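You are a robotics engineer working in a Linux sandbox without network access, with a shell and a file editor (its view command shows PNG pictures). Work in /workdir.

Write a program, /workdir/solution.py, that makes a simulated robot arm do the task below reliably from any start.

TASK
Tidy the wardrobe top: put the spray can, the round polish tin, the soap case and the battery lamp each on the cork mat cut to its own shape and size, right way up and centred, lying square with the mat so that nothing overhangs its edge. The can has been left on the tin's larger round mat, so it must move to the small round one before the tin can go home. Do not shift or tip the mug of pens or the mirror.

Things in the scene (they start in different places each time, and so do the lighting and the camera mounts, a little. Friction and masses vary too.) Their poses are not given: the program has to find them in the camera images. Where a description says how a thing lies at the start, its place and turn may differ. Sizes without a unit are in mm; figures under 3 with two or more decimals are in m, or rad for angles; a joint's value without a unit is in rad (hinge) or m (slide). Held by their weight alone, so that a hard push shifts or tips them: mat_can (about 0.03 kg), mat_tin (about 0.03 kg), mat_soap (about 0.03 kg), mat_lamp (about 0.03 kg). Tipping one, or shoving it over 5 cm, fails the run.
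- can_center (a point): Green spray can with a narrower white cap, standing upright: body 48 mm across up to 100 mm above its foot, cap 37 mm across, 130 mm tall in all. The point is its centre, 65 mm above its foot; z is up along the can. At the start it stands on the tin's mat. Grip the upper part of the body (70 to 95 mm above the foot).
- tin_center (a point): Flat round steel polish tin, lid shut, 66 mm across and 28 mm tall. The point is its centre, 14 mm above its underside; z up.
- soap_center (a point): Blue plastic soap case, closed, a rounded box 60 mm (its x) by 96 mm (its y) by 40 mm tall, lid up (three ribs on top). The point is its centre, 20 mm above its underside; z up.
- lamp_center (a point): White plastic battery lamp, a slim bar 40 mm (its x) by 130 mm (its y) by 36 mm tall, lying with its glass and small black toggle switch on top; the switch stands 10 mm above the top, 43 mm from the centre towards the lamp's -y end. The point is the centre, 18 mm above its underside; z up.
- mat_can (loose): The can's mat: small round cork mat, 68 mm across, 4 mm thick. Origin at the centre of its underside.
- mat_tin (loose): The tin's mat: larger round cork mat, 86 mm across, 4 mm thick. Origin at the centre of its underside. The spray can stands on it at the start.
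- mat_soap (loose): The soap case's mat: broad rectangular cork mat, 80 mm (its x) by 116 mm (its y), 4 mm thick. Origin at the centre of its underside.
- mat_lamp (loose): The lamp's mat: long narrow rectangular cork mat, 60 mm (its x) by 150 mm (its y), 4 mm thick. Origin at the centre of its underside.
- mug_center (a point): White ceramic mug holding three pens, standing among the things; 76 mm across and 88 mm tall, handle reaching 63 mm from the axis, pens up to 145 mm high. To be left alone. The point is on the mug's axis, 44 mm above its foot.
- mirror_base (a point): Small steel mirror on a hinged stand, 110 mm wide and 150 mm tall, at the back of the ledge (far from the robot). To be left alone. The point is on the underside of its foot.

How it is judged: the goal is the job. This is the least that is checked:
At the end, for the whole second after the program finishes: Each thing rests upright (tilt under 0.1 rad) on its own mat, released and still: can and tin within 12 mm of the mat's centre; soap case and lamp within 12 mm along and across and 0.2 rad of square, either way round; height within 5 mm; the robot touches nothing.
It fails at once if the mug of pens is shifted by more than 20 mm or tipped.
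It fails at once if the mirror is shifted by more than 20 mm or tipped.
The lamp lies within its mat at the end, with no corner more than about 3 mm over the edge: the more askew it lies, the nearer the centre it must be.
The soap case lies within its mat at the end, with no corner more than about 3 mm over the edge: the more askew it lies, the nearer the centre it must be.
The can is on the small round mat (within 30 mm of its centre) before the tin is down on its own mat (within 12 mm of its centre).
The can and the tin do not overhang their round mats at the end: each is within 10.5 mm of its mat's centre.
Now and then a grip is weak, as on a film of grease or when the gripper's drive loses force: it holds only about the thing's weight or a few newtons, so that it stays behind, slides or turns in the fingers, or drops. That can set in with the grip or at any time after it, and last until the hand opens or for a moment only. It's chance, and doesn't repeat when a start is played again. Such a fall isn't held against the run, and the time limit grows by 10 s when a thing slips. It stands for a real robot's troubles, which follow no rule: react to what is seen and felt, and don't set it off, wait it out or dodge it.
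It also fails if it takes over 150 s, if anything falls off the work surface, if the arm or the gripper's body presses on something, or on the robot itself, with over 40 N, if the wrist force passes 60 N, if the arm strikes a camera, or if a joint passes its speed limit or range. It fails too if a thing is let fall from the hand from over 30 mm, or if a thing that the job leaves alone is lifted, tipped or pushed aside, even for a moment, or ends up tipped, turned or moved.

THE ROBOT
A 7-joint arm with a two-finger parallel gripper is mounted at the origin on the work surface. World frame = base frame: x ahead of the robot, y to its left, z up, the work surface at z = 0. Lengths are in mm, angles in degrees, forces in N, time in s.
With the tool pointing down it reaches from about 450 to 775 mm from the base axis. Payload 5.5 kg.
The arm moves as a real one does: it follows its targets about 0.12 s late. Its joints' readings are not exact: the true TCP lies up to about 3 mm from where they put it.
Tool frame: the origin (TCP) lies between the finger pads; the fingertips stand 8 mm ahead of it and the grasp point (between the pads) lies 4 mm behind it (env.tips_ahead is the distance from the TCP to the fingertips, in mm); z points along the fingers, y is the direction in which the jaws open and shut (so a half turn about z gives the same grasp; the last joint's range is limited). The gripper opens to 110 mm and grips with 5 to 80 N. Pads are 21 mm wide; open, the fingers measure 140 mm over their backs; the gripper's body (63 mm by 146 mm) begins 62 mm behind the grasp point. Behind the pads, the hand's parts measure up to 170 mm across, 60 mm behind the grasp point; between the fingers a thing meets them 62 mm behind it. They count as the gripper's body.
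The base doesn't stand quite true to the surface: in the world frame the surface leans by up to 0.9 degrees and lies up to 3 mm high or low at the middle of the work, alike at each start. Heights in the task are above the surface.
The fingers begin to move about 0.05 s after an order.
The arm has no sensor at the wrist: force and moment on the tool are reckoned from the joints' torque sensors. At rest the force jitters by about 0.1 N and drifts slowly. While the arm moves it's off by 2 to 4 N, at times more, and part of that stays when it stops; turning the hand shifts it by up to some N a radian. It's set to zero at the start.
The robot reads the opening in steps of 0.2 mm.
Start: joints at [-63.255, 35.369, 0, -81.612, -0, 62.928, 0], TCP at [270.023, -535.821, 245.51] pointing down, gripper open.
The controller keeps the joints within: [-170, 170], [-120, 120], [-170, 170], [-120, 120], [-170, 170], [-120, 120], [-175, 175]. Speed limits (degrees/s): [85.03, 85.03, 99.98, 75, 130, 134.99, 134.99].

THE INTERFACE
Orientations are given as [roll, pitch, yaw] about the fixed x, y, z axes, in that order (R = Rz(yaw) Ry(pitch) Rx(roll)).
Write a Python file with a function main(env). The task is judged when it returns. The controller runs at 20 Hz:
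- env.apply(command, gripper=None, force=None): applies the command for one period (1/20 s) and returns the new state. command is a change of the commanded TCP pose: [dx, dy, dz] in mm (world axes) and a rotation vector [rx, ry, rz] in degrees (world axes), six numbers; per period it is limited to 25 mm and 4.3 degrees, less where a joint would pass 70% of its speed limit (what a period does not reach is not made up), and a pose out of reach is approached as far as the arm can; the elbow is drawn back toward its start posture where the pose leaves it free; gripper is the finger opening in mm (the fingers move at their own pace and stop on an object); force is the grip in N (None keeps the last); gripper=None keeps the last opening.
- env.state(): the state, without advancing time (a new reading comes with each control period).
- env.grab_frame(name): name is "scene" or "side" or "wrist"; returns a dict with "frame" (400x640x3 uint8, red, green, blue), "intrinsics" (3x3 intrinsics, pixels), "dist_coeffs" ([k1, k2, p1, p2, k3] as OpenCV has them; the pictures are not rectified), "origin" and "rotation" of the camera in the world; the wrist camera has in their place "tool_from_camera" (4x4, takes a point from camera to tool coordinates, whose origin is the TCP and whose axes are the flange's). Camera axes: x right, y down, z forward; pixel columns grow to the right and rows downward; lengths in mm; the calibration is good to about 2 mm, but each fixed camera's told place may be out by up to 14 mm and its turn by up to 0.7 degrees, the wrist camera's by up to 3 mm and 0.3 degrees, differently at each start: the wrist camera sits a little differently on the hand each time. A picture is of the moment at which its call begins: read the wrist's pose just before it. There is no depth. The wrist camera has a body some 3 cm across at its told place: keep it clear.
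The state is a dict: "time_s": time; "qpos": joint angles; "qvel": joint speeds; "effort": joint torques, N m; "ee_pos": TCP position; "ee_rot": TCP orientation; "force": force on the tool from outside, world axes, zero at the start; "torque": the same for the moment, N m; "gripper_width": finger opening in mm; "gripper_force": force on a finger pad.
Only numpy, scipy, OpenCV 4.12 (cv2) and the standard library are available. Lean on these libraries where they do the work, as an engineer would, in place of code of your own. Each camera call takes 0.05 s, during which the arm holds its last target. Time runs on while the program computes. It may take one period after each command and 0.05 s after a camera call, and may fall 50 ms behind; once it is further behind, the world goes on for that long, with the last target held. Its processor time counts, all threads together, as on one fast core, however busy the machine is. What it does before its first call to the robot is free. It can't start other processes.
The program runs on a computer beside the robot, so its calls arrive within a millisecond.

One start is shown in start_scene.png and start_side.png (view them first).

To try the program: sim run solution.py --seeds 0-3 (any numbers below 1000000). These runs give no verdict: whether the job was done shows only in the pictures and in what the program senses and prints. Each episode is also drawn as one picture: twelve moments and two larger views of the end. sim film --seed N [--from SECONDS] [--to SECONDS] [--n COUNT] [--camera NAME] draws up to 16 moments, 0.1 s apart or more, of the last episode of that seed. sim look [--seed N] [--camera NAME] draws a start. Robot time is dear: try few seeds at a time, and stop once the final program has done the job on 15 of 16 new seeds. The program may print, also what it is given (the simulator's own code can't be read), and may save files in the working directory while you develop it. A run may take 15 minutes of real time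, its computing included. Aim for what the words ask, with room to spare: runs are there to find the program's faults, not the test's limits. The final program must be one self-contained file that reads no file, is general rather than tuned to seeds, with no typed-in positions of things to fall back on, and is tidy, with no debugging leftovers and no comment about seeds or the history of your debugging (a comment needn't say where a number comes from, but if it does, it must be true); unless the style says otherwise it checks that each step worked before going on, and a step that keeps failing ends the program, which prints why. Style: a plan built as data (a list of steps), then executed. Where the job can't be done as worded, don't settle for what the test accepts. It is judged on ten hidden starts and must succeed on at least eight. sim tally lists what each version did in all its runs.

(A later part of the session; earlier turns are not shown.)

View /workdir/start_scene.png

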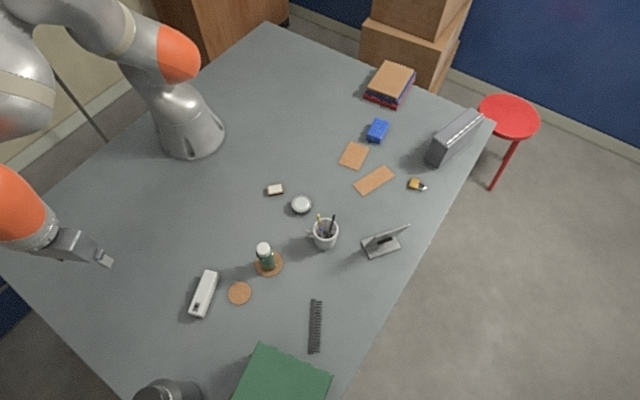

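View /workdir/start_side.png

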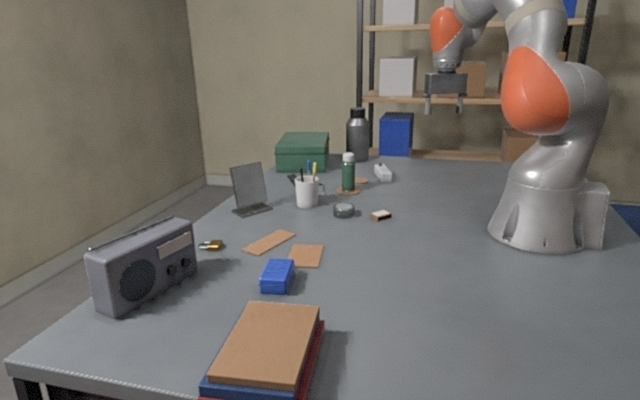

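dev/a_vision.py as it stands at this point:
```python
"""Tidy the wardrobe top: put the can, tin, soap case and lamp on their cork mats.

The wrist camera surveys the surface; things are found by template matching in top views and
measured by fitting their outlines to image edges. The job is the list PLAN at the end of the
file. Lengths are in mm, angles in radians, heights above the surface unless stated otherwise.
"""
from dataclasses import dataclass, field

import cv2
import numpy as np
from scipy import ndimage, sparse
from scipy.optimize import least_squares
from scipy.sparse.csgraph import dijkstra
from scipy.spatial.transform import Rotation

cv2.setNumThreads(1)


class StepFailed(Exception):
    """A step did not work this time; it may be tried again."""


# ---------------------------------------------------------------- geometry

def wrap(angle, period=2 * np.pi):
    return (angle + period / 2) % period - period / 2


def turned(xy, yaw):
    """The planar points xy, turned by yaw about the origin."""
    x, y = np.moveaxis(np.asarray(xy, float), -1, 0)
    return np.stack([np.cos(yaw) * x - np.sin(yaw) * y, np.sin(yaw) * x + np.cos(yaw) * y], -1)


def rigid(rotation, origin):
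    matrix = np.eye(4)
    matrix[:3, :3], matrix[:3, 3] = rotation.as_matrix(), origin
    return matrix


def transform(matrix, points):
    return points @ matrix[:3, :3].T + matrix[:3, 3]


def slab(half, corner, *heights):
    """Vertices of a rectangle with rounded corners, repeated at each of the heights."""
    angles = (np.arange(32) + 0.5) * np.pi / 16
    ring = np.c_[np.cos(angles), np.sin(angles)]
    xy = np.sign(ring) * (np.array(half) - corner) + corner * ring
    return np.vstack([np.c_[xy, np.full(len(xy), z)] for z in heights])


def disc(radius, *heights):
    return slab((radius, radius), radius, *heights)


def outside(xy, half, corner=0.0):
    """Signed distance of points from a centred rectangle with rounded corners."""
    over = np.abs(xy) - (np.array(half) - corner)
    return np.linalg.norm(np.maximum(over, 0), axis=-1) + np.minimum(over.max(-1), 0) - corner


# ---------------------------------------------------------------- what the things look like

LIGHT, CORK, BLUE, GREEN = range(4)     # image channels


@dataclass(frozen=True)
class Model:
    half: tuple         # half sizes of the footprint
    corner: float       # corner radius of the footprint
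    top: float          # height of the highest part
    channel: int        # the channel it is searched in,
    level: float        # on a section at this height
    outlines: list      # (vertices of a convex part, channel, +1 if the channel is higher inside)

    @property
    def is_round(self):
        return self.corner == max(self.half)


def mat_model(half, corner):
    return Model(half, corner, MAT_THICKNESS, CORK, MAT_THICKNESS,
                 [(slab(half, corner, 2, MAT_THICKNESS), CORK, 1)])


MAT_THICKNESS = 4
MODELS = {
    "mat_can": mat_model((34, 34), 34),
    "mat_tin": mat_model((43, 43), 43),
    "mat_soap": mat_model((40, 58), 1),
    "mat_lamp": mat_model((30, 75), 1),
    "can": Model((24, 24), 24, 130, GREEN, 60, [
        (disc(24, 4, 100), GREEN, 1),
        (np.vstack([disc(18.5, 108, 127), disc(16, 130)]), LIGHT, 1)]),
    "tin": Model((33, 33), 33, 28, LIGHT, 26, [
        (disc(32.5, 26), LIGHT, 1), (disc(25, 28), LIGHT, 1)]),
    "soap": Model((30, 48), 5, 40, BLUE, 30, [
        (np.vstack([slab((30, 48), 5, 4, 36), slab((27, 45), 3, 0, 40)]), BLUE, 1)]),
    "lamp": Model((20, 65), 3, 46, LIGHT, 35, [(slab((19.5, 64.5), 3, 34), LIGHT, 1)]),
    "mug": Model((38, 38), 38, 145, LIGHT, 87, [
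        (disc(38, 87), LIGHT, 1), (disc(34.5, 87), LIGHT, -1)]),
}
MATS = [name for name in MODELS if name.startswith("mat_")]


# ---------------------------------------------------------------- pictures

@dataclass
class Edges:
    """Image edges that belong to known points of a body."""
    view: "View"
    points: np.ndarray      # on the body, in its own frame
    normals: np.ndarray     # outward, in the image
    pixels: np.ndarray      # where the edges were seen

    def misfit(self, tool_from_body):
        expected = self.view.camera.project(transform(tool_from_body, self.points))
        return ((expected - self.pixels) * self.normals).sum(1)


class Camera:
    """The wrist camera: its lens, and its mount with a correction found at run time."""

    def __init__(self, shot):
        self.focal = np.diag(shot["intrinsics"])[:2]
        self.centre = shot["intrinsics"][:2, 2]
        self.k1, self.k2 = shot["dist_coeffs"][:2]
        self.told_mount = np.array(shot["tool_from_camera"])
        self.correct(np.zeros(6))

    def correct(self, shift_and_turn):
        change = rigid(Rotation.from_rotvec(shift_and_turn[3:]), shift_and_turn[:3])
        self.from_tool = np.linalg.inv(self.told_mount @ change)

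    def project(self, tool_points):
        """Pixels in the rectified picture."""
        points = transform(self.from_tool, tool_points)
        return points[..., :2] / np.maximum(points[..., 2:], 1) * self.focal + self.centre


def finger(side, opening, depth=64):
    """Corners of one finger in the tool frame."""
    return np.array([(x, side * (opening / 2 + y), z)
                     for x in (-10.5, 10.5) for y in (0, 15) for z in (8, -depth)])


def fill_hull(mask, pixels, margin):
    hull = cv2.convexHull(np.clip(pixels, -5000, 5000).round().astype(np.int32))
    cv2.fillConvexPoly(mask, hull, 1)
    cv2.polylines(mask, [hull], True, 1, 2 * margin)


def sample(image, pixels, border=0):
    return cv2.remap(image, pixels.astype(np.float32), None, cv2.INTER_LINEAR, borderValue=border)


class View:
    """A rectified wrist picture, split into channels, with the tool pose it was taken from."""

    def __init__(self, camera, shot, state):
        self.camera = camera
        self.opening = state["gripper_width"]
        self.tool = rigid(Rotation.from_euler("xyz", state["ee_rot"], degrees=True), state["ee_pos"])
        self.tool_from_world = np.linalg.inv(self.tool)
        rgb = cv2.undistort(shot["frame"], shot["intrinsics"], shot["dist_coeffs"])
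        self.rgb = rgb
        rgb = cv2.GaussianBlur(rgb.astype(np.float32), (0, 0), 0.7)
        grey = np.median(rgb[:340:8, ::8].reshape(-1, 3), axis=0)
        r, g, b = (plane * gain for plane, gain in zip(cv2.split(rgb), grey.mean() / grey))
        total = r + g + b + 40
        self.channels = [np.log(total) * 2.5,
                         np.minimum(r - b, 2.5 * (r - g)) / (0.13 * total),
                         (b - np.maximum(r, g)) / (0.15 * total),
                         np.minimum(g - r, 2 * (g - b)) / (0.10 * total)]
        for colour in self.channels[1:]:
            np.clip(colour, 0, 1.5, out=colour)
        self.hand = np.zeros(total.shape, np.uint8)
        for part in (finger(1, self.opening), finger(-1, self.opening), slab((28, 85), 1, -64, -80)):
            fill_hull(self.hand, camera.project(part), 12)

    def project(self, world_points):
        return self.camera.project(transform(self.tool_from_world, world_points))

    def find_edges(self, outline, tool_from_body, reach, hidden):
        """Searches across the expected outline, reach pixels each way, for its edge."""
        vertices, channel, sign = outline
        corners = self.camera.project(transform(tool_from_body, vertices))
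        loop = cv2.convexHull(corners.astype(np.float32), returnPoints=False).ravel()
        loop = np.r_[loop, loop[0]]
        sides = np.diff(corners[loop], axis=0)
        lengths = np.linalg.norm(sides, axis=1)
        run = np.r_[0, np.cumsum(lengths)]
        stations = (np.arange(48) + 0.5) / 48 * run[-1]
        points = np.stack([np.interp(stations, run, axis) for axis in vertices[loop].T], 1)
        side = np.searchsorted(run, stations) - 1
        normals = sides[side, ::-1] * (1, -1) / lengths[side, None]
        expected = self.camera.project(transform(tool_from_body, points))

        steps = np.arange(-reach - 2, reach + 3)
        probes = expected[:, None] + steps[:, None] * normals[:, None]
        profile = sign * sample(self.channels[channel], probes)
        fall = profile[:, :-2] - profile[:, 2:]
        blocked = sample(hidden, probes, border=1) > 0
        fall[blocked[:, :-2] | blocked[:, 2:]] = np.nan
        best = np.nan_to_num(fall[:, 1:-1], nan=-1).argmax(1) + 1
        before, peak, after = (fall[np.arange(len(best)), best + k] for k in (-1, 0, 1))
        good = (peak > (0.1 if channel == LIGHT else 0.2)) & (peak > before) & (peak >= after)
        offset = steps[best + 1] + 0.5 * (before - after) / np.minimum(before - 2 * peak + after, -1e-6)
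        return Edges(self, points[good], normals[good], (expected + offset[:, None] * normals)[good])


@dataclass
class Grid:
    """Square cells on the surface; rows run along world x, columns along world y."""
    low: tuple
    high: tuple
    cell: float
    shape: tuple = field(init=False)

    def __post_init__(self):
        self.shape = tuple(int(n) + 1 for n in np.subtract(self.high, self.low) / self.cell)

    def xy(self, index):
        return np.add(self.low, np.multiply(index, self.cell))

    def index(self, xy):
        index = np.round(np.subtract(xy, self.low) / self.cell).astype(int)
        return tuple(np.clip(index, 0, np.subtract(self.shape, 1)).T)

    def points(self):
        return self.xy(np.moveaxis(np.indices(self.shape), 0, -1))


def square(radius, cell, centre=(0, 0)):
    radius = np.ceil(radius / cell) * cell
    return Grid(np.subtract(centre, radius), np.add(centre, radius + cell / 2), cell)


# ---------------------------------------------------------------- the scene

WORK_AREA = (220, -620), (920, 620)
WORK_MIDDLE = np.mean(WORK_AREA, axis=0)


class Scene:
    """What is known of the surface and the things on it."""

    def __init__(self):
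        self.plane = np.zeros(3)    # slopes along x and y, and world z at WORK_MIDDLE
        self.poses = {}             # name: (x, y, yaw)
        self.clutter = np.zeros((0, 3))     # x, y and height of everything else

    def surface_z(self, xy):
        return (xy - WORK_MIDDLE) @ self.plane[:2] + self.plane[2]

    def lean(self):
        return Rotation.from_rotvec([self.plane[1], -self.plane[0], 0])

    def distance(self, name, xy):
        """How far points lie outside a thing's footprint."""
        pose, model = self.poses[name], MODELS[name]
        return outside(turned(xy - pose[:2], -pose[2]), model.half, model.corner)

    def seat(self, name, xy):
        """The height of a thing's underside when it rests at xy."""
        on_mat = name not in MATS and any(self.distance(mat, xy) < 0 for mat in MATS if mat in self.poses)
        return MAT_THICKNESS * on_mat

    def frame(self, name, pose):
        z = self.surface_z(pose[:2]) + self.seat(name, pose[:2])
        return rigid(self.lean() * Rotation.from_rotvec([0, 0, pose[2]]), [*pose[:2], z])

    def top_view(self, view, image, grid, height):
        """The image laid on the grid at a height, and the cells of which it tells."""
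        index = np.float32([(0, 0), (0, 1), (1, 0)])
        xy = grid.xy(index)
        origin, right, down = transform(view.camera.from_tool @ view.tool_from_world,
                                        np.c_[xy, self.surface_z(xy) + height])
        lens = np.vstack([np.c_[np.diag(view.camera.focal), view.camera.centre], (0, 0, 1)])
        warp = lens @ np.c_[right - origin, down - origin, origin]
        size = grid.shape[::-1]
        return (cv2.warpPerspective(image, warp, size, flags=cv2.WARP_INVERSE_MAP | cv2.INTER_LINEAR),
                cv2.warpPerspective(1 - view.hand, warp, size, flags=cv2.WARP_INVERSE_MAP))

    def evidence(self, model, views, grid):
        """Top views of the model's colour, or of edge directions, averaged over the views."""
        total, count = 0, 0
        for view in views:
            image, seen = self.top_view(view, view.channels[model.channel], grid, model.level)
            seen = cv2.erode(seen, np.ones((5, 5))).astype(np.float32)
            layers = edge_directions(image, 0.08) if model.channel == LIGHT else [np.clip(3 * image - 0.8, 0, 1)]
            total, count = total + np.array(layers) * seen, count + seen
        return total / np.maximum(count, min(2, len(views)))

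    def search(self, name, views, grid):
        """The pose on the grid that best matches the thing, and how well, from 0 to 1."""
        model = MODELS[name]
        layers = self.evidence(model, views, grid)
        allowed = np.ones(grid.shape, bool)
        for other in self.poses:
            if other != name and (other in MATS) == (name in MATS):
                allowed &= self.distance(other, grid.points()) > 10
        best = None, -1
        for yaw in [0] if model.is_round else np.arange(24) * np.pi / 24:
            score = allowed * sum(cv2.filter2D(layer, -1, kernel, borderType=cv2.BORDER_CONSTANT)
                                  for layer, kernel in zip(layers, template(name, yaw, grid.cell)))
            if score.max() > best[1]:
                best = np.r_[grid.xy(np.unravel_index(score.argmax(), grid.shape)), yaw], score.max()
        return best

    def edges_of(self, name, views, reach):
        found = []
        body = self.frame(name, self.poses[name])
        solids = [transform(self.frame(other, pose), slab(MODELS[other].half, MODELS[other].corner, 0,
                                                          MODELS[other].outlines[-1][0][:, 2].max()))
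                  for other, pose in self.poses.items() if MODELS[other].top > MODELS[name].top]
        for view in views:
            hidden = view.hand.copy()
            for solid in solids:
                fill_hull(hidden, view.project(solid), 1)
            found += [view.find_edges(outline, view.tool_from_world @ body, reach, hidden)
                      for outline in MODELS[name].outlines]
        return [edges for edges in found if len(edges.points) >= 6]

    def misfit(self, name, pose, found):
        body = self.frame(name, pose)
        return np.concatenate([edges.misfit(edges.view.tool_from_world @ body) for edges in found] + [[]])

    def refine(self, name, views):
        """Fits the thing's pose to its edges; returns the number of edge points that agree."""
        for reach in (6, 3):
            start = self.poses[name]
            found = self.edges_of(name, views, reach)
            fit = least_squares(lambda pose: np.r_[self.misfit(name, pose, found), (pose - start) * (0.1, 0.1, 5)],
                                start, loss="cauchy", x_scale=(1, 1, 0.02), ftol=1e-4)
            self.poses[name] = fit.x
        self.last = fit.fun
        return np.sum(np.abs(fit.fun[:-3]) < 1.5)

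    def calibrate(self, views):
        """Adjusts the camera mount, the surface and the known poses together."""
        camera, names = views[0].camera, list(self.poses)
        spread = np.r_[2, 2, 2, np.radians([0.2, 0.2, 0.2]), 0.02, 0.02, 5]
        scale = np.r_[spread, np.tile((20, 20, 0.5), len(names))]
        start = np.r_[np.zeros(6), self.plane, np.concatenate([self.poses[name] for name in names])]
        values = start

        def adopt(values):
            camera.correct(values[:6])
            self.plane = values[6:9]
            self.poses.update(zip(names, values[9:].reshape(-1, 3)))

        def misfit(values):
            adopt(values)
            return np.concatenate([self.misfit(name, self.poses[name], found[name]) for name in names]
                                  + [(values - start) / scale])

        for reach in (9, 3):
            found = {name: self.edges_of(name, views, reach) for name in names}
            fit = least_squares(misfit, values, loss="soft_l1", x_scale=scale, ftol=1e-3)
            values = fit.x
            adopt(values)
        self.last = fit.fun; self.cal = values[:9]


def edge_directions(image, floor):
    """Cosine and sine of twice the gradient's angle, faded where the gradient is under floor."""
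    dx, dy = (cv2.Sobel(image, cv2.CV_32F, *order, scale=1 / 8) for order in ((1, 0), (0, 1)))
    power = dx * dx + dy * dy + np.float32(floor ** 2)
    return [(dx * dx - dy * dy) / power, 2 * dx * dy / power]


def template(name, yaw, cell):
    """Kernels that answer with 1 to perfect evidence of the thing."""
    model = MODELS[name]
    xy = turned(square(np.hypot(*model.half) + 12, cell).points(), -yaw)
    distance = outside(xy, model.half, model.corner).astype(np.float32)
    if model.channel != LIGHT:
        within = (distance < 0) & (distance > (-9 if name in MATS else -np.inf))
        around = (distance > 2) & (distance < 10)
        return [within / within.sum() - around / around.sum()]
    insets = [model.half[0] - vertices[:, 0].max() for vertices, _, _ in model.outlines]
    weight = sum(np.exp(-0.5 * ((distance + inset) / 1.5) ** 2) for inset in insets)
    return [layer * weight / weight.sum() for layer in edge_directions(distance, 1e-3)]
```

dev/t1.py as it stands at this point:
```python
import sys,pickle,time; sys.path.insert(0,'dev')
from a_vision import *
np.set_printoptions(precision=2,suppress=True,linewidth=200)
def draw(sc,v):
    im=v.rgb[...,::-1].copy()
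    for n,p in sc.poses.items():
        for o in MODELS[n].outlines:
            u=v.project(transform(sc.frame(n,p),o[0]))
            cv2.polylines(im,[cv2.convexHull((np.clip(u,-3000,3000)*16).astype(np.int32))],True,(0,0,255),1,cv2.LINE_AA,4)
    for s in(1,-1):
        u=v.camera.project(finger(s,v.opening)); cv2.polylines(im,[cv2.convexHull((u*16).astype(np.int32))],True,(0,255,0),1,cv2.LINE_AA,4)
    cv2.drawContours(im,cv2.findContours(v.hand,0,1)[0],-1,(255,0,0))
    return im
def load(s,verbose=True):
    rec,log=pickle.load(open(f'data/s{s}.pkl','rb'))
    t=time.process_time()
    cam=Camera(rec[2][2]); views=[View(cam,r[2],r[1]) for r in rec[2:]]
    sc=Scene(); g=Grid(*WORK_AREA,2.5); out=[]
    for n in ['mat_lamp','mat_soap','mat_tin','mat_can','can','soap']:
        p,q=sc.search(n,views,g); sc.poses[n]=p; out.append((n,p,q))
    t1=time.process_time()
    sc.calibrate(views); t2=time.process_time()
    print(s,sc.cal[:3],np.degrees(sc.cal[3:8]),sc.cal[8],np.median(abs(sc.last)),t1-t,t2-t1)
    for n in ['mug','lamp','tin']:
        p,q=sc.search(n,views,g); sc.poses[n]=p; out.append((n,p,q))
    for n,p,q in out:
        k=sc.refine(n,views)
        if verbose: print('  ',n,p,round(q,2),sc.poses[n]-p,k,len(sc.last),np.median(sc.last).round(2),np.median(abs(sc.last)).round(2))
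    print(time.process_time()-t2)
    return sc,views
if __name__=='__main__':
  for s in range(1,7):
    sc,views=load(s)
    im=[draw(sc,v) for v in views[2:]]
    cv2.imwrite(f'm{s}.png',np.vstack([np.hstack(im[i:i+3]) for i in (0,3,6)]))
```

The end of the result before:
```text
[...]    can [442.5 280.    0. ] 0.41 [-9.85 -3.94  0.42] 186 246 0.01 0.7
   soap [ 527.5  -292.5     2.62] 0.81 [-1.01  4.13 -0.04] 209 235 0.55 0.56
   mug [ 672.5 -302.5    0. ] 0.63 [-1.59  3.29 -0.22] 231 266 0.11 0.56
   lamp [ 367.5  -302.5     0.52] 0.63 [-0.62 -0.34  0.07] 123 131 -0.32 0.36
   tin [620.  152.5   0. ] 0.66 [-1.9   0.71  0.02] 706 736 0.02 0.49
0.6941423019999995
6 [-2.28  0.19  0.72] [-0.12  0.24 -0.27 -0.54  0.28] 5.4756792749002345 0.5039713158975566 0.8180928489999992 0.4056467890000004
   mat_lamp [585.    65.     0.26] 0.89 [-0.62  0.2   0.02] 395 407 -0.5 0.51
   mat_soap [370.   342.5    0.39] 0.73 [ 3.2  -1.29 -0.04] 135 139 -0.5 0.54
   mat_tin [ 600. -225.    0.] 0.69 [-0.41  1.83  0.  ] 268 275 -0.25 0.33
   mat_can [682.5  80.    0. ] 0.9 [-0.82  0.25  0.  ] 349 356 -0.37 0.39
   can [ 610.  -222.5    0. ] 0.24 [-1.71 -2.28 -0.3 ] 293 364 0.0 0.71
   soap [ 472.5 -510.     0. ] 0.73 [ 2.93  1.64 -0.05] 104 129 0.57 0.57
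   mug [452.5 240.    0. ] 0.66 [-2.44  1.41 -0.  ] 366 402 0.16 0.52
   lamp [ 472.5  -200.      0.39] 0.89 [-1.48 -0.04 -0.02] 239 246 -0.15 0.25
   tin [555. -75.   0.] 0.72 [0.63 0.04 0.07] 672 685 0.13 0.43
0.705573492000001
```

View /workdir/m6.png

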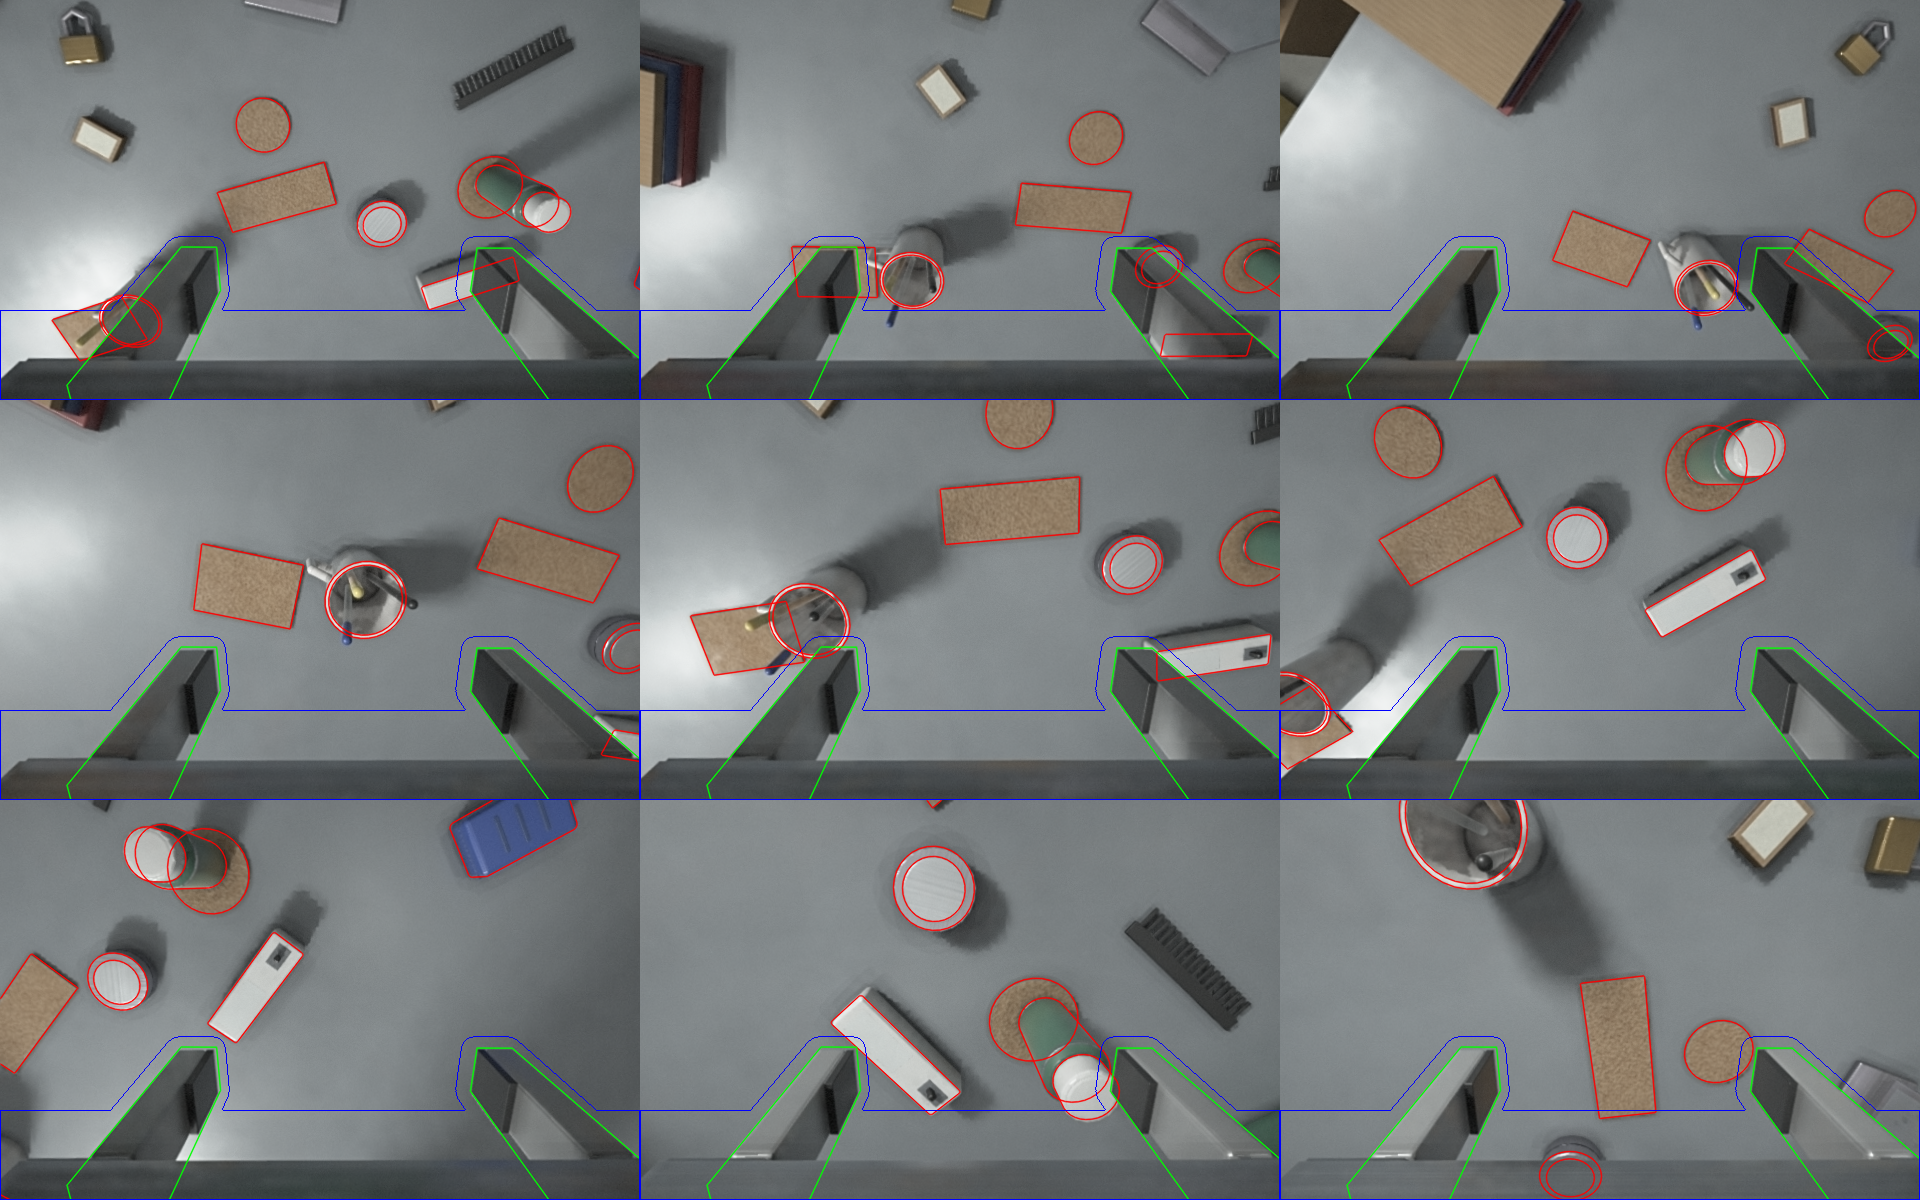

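```bash
cd /workdir; python3 - <<'E'
import re
s=open('dev/a_vision.py').read()
def rep(a,b):
    global s
    assert s.count(a)==1,(s.count(a),a); s=s.replace(a,b)
def between(a,b,new):
    global s
    i=s.index(a); j=s.index(b,i) if b else len(s); s=s[:i]+new+s[j:]
between('@dataclass(frozen=True)\nclass Model','MATS = [','''@dataclass(frozen=True)
class Model:
    half: tuple         # half sizes of the footprint
    corner: float       # corner radius of the footprint
    top: float          # height of the solid body
    sections: list      # to find it by: (channel, height, inset from the footprint)
    outlines: list      # to measure it by: (convex part's vertices, channel, +1 if higher inside)

    @property
    def is_round(self):
        return self.corner == max(self.half)


def mat_model(half, corner):
    return Model(half, corner, MAT_THICKNESS, [(CORK, MAT_THICKNESS, 0)],
                 [(slab(half, corner, 2, MAT_THICKNESS), CORK, 1)])


MAT_THICKNESS = 4
MODELS = {
    "mat_can": mat_model((34, 34), 34),
    "mat_tin": mat_model((43, 43), 43),
    "mat_soap": mat_model((40, 58), 1),
    "mat_lamp": mat_model((30, 75), 1),
    "can": Model((24, 24), 24, 130, [(GREEN, 50, 0), (LIGHT, 130, 5.5)],
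                 [(disc(24, 4, 100), GREEN, 1),
                  (np.vstack([disc(18.5, 108, 127), disc(16, 130)]), LIGHT, 1)]),
    "tin": Model((33, 33), 33, 28, [(LIGHT, 27, 0.5), (LIGHT, 28, 8)],
                 [(disc(32.5, 26), LIGHT, 1), (disc(25, 28), LIGHT, 1)]),
    "soap": Model((30, 48), 5, 40, [(BLUE, 30, 0)],
                  [(np.vstack([slab((30, 48), 5, 4, 36), slab((27, 45), 3, 0, 40)]), BLUE, 1)]),
    "lamp": Model((20, 65), 3, 36, [(LIGHT, 35, 0.5)], [(slab((19.5, 64.5), 3, 34), LIGHT, 1)]),
    "mug": Model((38, 38), 38, 88, [(LIGHT, 87, -0.5), (LIGHT, 87, 4)],
                 [(disc(38, 87), LIGHT, 1), (disc(34.5, 87), LIGHT, -1)]),
}
''')
rep("slab((28, 85), 1, -64, -80)","slab((17, 85), 1, -64, -90)")
rep('''        self.focal = np.diag(shot["intrinsics"])[:2]''','''        self.told_focal = np.diag(shot["intrinsics"])[:2]''')
between("        self.correct(np.zeros(6))","    def project(self, tool_points)",'''        self.correct(np.zeros(3), np.zeros(3), 0)

    def correct(self, shift, turn, zoom):
        self.from_tool = np.linalg.inv(self.told_mount @ rigid(Rotation.from_rotvec(turn), shift))
        self.focal = self.told_focal * (1 + zoom)

''')
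between("    def evidence(",None,'''    def evidence(self, views, grid, channel, height):
        """Top views of a colour, or of the directions of edges, averaged over the views."""
        total, count = 0, 0
        for view in views:
            image, seen = self.top_view(view, view.channels[channel], grid, height)
            seen = cv2.erode(seen, np.ones((5, 5))).astype(np.float32)
            layers = edge_directions(image, 0.08) if channel == LIGHT else [np.clip(3 * image - 0.8, 0, 1)]
            total, count = total + np.array(layers) * seen, count + seen
        return total / np.maximum(count, min(2, len(views)))

    def search(self, name, views, grid):
        """The pose on the grid that best matches the thing, and how well, from 0 to 1."""
        model = MODELS[name]
        evidence = [self.evidence(views, grid, channel, height) for channel, height, _ in model.sections]
        allowed, cells = np.ones(grid.shape, bool), grid.points()
        for other in self.poses:
            if other != name and (other in MATS) == (name in MATS):
                allowed &= self.distance(other, cells) > 10
        best = None, -1
        self.smap = 0
        for yaw in [0] if model.is_round else np.arange(24) * np.pi / 24:
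            score = allowed / len(evidence) * sum(
                cv2.filter2D(layer, -1, kernel, borderType=cv2.BORDER_CONSTANT)
                for section, layers in zip(model.sections, evidence)
                for layer, kernel in zip(layers, template(model, section, yaw, grid.cell)))
            self.smap = np.maximum(self.smap, score)
            if score.max() > best[1]:
                best = np.r_[grid.xy(np.unravel_index(score.argmax(), grid.shape)), yaw], score.max()
        return best

    def edges_of(self, name, views, reach):
        """The thing's edges in the views, but for those that the hand or taller things hide."""
        body = self.frame(name, self.poses[name])
        taller = [transform(self.frame(other, self.poses[other]), slab(model.half, model.corner, 0, model.top))
                  for other, model in MODELS.items() if other in self.poses and model.top > MODELS[name].top]
        found = []
        for view in views:
            hidden = view.hand.copy()
            for solid in taller:
                fill_hull(hidden, view.project(solid), 1)
            found += [view.find_edges(outline, view.tool_from_world @ body, reach, hidden)
                      for outline in MODELS[name].outlines]
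        return [edges for edges in found if len(edges.points) >= 6]

    def misfit(self, name, values, found):
        """Pixel errors for values (x, y, yaw, swell): blur makes an outline seem swollen or shrunk."""
        body = self.frame(name, values[:3])
        return np.concatenate([[]] + [edges.misfit(edges.view.tool_from_world @ body) + values[3]
                                      for edges in found])

    def refine(self, name, views):
        """Fits the thing's pose to its edges; returns the number of edge points that agree."""
        scale = np.array([10, 10, 0.2, 0.3])
        for reach in (6, 3):
            start = np.r_[self.poses[name], 0]
            found = self.edges_of(name, views, reach)
            fit = least_squares(lambda change: np.r_[change, self.misfit(name, start + change * scale, found)],
                                np.zeros(4), loss="cauchy", ftol=1e-4)
            self.poses[name] = (start + fit.x * scale)[:3]
        self.last = fit.fun
        return np.sum(np.abs(fit.fun[4:]) < 1.5)

    def calibrate(self, views):
        """Adjusts camera, surface and known poses together, to the things' and fingers' edges."""
        camera, names = views[0].camera, list(self.poses)
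        scale = np.r_[2, 2, 2, np.radians([0.2, 0.2, 0.2]), 0.002, 0.02, 0.02, 5,
                      np.tile((20, 20, 0.5, 0.5), len(names))]
        start = np.r_[np.zeros(7), self.plane, np.ravel([(*self.poses[name], 0) for name in names])]

        def adopt(change):
            shift, turn, zoom, self.plane, things = np.split(start + change * scale, [3, 6, 7, 10])
            camera.correct(shift, turn, zoom)
            things = dict(zip(names, things.reshape(-1, 4)))
            self.poses = {name: values[:3] for name, values in things.items()}
            return things

        def misfit(change):
            things = [self.misfit(name, values, found[name]) for name, values in adopt(change).items()]
            return np.concatenate(things + [edges.misfit(np.eye(4)) for edges in fingers] + [2 * change])

        change = np.zeros_like(start)
        for reach in (10, 3):
            found = {name: self.edges_of(name, views, reach) for name in names}
            fingers = [view.find_edges((finger(side, view.opening), LIGHT, -1), np.eye(4), reach, view.palm)
                       for view in views[::2] for side in (1, -1)]
            fit = least_squares(misfit, change, loss="cauchy", f_scale=reach / 3, ftol=1e-3)
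            change = fit.x
            adopt(change)
        self.last = fit.fun; self.cal = (start + change * scale)[:10]; self.fing = np.concatenate([edges.misfit(np.eye(4)) for edges in fingers])

    def map_clutter(self, views):
        """Finds whatever else stands about, as the places in space where all views show one edge."""
        grid = Grid(*WORK_AREA, 3)
        heights = np.arange(0, 161, 8)
        agreement = []
        for height in heights:
            total, count = 0, 0
            for view in views:
                image, seen = self.top_view(view, view.channels[LIGHT], grid, height)
                seen = cv2.erode(seen, np.ones((5, 5))).astype(np.float32)
                total, count = total + np.array(edge_directions(image, 0.1)) * seen, count + seen
            agreement.append(cv2.magnitude(*total) / (count + 1))
        self.agreement = np.array(agreement)


def edge_directions(image, floor):
    """Cosine and sine of twice the gradient's angle, faded where the gradient is under floor."""
    dx, dy = (cv2.Sobel(image, cv2.CV_32F, *order, scale=1 / 8) for order in ((1, 0), (0, 1)))
    power = dx * dx + dy * dy + np.float32(floor ** 2)
    return [(dx * dx - dy * dy) / power, 2 * dx * dy / power]


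def template(model, section, yaw, cell):
    """Kernels that answer with 1 to perfect evidence of one section of a thing."""
    channel, _, inset = section
    xy = turned(square(np.hypot(*model.half) + 12, cell).points(), -yaw)
    distance = np.float32(outside(xy, model.half, model.corner) + inset)
    if channel == LIGHT:
        weight = np.exp(-0.5 * (distance / 1.5) ** 2)
        return [layer * weight / weight.sum() for layer in edge_directions(distance, 1e-3)]
    within = (distance < 0) & (distance > (-9 if channel == CORK else -np.inf))
    around = (distance > 2) & (distance < 10)
    return [within / within.sum() - around / around.sum()]
''')
between("        self.hand = np.zeros","    def project(self, world",'''        self.palm = np.zeros(total.shape, np.uint8)
        fill_hull(self.palm, camera.project(slab((17, 85), 1, -64, -90)), 12)
        self.hand = self.palm.copy()
        for side in (1, -1):
            fill_hull(self.hand, camera.project(finger(side, self.opening)), 12)

''')
open('dev/a_vision.py','w').write(s)
t=open('dev/t1.py').read()
t=t.replace("np.degrees(sc.cal[3:8]),sc.cal[8],","np.degrees(sc.cal[3:6]),sc.cal[6:7]*100,np.degrees(sc.cal[7:9]),sc.cal[9:],len(sc.fing),np.percentile(sc.fing,[10,50,90]),")
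t=t.replace("out.append((n,p,q))","out.append((n,p,q,sc.smap[np.linalg.norm(g.points()-p[:2],axis=-1)>60].max()))").replace("for n,p,q in","for n,p,q,q2 in").replace("round(q,2)","round(q,2),round(q2,2)")
t+='''    t=time.process_time(); sc.map_clutter(views); print('sweep',time.process_time()-t)
    a=sc.agreement; c=cv2.applyColorMap((a.argmax(0)*12+10).astype('u1'),cv2.COLORMAP_TURBO)*(a.max(0)>.5)[...,None]
    cv2.imwrite(f'c{s}.png',cv2.resize(c[::-1,::-1].astype('u1'),None,fx=2,fy=2,interpolation=0))
  im=[cv2.imread(f'c{s}.png') for s in range(1,7)]
  cv2.imwrite('m.png',np.vstack([np.hstack(im[i:i+2]) for i in (0,2,4)]))
'''
open('dev/t1.py','w').write(t)
E
OMP_NUM_THREADS=1 OPENBLAS_NUM_THREADS=1 python3 dev/t1.py
```

View /workdir/m.png

```text
1 [ 1.37 -0.81  2.06] [-0.02  0.17 -0.29] [-0.63] [-0.69  0.31] [3.86] 193 [-0.44  0.42  2.36] 0.2651978662846303 0.841563027 0.5382373149999999
   mat_lamp [622.5 137.5   0. ] 0.78 0.6 [-0.14 -2.35 -0.05] 402 407 0.01 0.21
   mat_soap [ 555.  -122.5    0. ] 0.86 0.43 [ 2.24 -2.89  0.04] 372 377 0.02 0.19
   mat_tin [ 457.5 -285.     0. ] 0.66 0.36 [ 0.03 -3.49 -0.02] 205 209 0.01 0.21
   mat_can [422.5 195.    0. ] 0.87 0.46 [ 4.46 -1.64 -0.03] 294 298 0.0 0.15
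   can [ 457.5 -277.5    0. ] 0.48 0.15 [-1.82 -3.87  0.07] 214 256 -0.05 0.62
   soap [ 590.   -385.      0.13] 0.78 0.19 [-0.66 -3.02  0.03] 141 176 -0.01 0.75
   mug [665. 275.   0.] 0.58 0.18 [-0.86  1.25  0.03] 280 347 0.01 0.7
   lamp [717.5  -40.     2.75] 0.89 0.39 [0.97 1.59 0.03] 189 224 0.09 0.75
   tin [475.  282.5   0. ] 0.71 0.38 [-1.72  0.64 -0.03] 544 554 0.01 0.38
0.784670124
sweep 0.3520162710000001
2 [-1.02 -2.08  0.53] [-0.14  0.05 -0.51] [-0.39] [0.01 0.49] [3.08] 243 [-0.37  0.61  2.34] 0.3247887751458272 0.8438625270000002 0.5889049850000001
   mat_lamp [400.   350.     0.13] 0.88 0.58 [1.95 0.42 0.  ] 222 228 -0.02 0.23
   mat_soap [537.5  262.5    2.75] 0.9 0.46 [0.31 0.56 0.04] 325 331 0.0 0.16
   mat_tin [ 637.5 -165.     0. ] 0.67 0.33 [ 1.89  1.08 -0.02] 276 280 -0.01 0.27
   mat_can [500.   17.5   0. ] 0.92 0.44 [0.73 1.46 0.01] 342 346 -0.05 0.26
   can [ 635.  -162.5    0. ] 0.49 0.19 [ 1.04  0.18 -0.26] 283 358 0.02 0.57
   soap [652.5  -15.     0.13] 0.72 0.24 [-0.15  1.81 -0.02] 288 324 -0.02 0.32
   mug [422.5 155.    0. ] 0.55 0.17 [ 0.48  0.29 -0.02] 356 436 -0.02 0.64
   lamp [ 542.5  -285.      3.01] 0.85 0.5 [ 0.36 -0.55 -0.04] 286 298 -0.03 0.24
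   tin [710.   92.5   0. ] 0.6 0.49 [-0.01 -1.5  -0.02] 433 457 -0.01 0.48
0.7727980649999999
sweep 0.3631436389999996
3 [-1.44 -0.14  2.57] [-0.05  0.3  -0.33] [-0.39] [-0.38  0.27] [2.68] 244 [-0.69  0.76  1.94] 0.3562761517009117 0.7985893430000006 0.749831576
   mat_lamp [682.5    2.5    0.39] 0.8 0.6 [ 0.06 -1.16  0.06] 347 351 -0.0 0.22
   mat_soap [667.5 215.    0. ] 0.92 0.44 [ 0.23 -0.59  0.02] 295 301 -0.0 0.34
   mat_tin [ 562.5 -342.5    0. ] 0.67 0.32 [ 1.22 -0.69  0.04] 209 214 0.04 0.29
   mat_can [487.5  25.    0. ] 0.9 0.46 [ 1.31 -0.32  0.01] 330 334 -0.02 0.28
   can [ 570.  -347.5    0. ] 0.5 0.13 [-1.32 -0.49  0.31] 216 276 -0.03 0.73
   soap [ 432.5  -217.5     3.01] 0.73 0.18 [ 1.8  -1.72 -0.06] 171 193 0.02 0.41
   mug [ 662.5 -227.5    0. ] 0.59 0.17 [-1.05  1.18 -0.01] 370 402 -0.03 0.45
   lamp [545.   317.5    0.52] 0.9 0.45 [-1.74  0.06 -0.02] 192 243 -0.03 0.38
   tin [ 597.5 -120.     0. ] 0.68 0.42 [-0.62 -0.29  0.02] 669 706 0.04 0.45
0.7800617800000005
sweep 0.37424651799999964
4 [-0.9   1.47 -1.31] [ 0.    0.21 -0.16] [-0.11] [-0.48  0.45] [2.2] 256 [-0.47  0.76  1.56] 0.29232207611522887 0.8017018340000011 0.5499131929999983
   mat_lamp [365.   255.     3.01] 0.95 0.63 [ 1.   -2.91 -0.  ] 211 215 0.02 0.22
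   mat_soap [ 545. -285.    0.] 0.95 0.45 [-1.06 -2.49 -0.02] 313 318 0.0 0.27
   mat_tin [542.5 450.    0. ] 0.75 0.33 [ 0.42 -2.14 -0.02] 145 149 -0.01 0.16
   mat_can [ 642.5 -200.     0. ] 0.89 0.47 [ 0.71  0.07 -0.01] 363 367 -0.0 0.25
   can [540.  452.5   0. ] 0.43 0.16 [ 1.14 -2.66 -0.23] 86 120 0.01 0.37
   soap [ 387.5  -257.5     2.49] 0.78 0.2 [-0.87 -0.22 -0.01] 154 171 0.0 0.32
   mug [657.5 290.    0. ] 0.57 0.22 [-1.77  0.47  0.09] 279 340 0.07 0.62
   lamp [ 440.   -387.5     0.65] 0.8 0.5 [-0.89 -1.22 -0.01] 191 198 0.13 0.43
   tin [645.  132.5   0. ] 0.7 0.34 [-0.29  1.04  0.06] 646 690 0.04 0.54
0.7517050110000003
sweep 0.3885711609999998
5 [-1.34  2.55  1.01] [-0.08  0.13 -0.49] [-0.47] [-1.01  0.42] [3.05] 215 [-0.26  0.4   3.12] 0.24858224599605494 0.7997481860000004 0.5970354600000007
   mat_lamp [535.   320.     0.39] 0.83 0.62 [-2.09 -2.11 -0.05] 299 303 0.0 0.17
   mat_soap [647.5  -70.     2.88] 0.86 0.44 [-2.73  1.85 -0.  ] 415 422 0.01 0.25
   mat_tin [432.5 272.5   0. ] 0.64 0.34 [-1.32 -1.12  0.03] 202 207 -0.0 0.21
   mat_can [535.  -5.   0.] 0.9 0.46 [-1.77  0.97  0.05] 388 393 -0.01 0.19
   can [435. 280.   0.] 0.51 0.16 [-2.29 -3.83  0.22] 234 285 -0.07 0.68
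   soap [ 527.5  -292.5     2.62] 0.79 0.28 [-0.37  3.99 -0.04] 235 245 0.02 0.27
   mug [ 672.5 -300.     0. ] 0.61 0.21 [-0.81  0.58  0.02] 218 265 -0.01 0.66
   lamp [ 367.5  -302.5     0.52] 0.7 0.48 [-0.28 -0.44  0.07] 147 156 -0.03 0.19
   tin [620.  152.5   0. ] 0.68 0.38 [-1.25  1.    0.01] 699 736 -0.0 0.51
0.7947553199999984
sweep 0.35745951700000056
6 [-1.93 -0.78  3.67] [-0.07  0.24 -0.24] [-0.39] [-0.58  0.21] [3.05] 264 [-0.2   0.57  1.33] 0.3358596638128266 0.8114610140000007 0.5495579919999987
   mat_lamp [585.    65.     0.26] 0.88 0.61 [0.01 0.15 0.02] 431 436 -0.02 0.25
   mat_soap [370.   345.     0.39] 0.68 0.44 [ 3.53 -3.57 -0.04] 158 164 -0.03 0.36
   mat_tin [ 600. -225.    0.] 0.69 0.32 [ 0.23  1.34 -0.  ] 272 276 0.03 0.31
   mat_can [682.5  80.    0. ] 0.9 0.45 [ 0.21 -0.    0.02] 353 357 -0.03 0.24
   can [ 610. -225.    0.] 0.42 0.14 [-1.36 -0.45 -0.19] 291 372 0.06 0.7
   soap [ 472.5 -510.     0. ] 0.73 0.19 [ 2.56  0.9  -0.04] 114 133 -0.01 0.4
   mug [450. 240.   0.] 0.65 0.18 [0.38 1.53 0.01] 411 466 -0.01 0.6
   lamp [ 472.5  -200.      0.39] 0.9 0.49 [-1.01 -0.42 -0.02] 246 255 0.01 0.24
   tin [555. -75.   0.] 0.7 0.41 [ 1.23 -0.18  0.05] 685 698 0.0 0.39
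0.7792892709999997
sweep 0.36728423299999946
```

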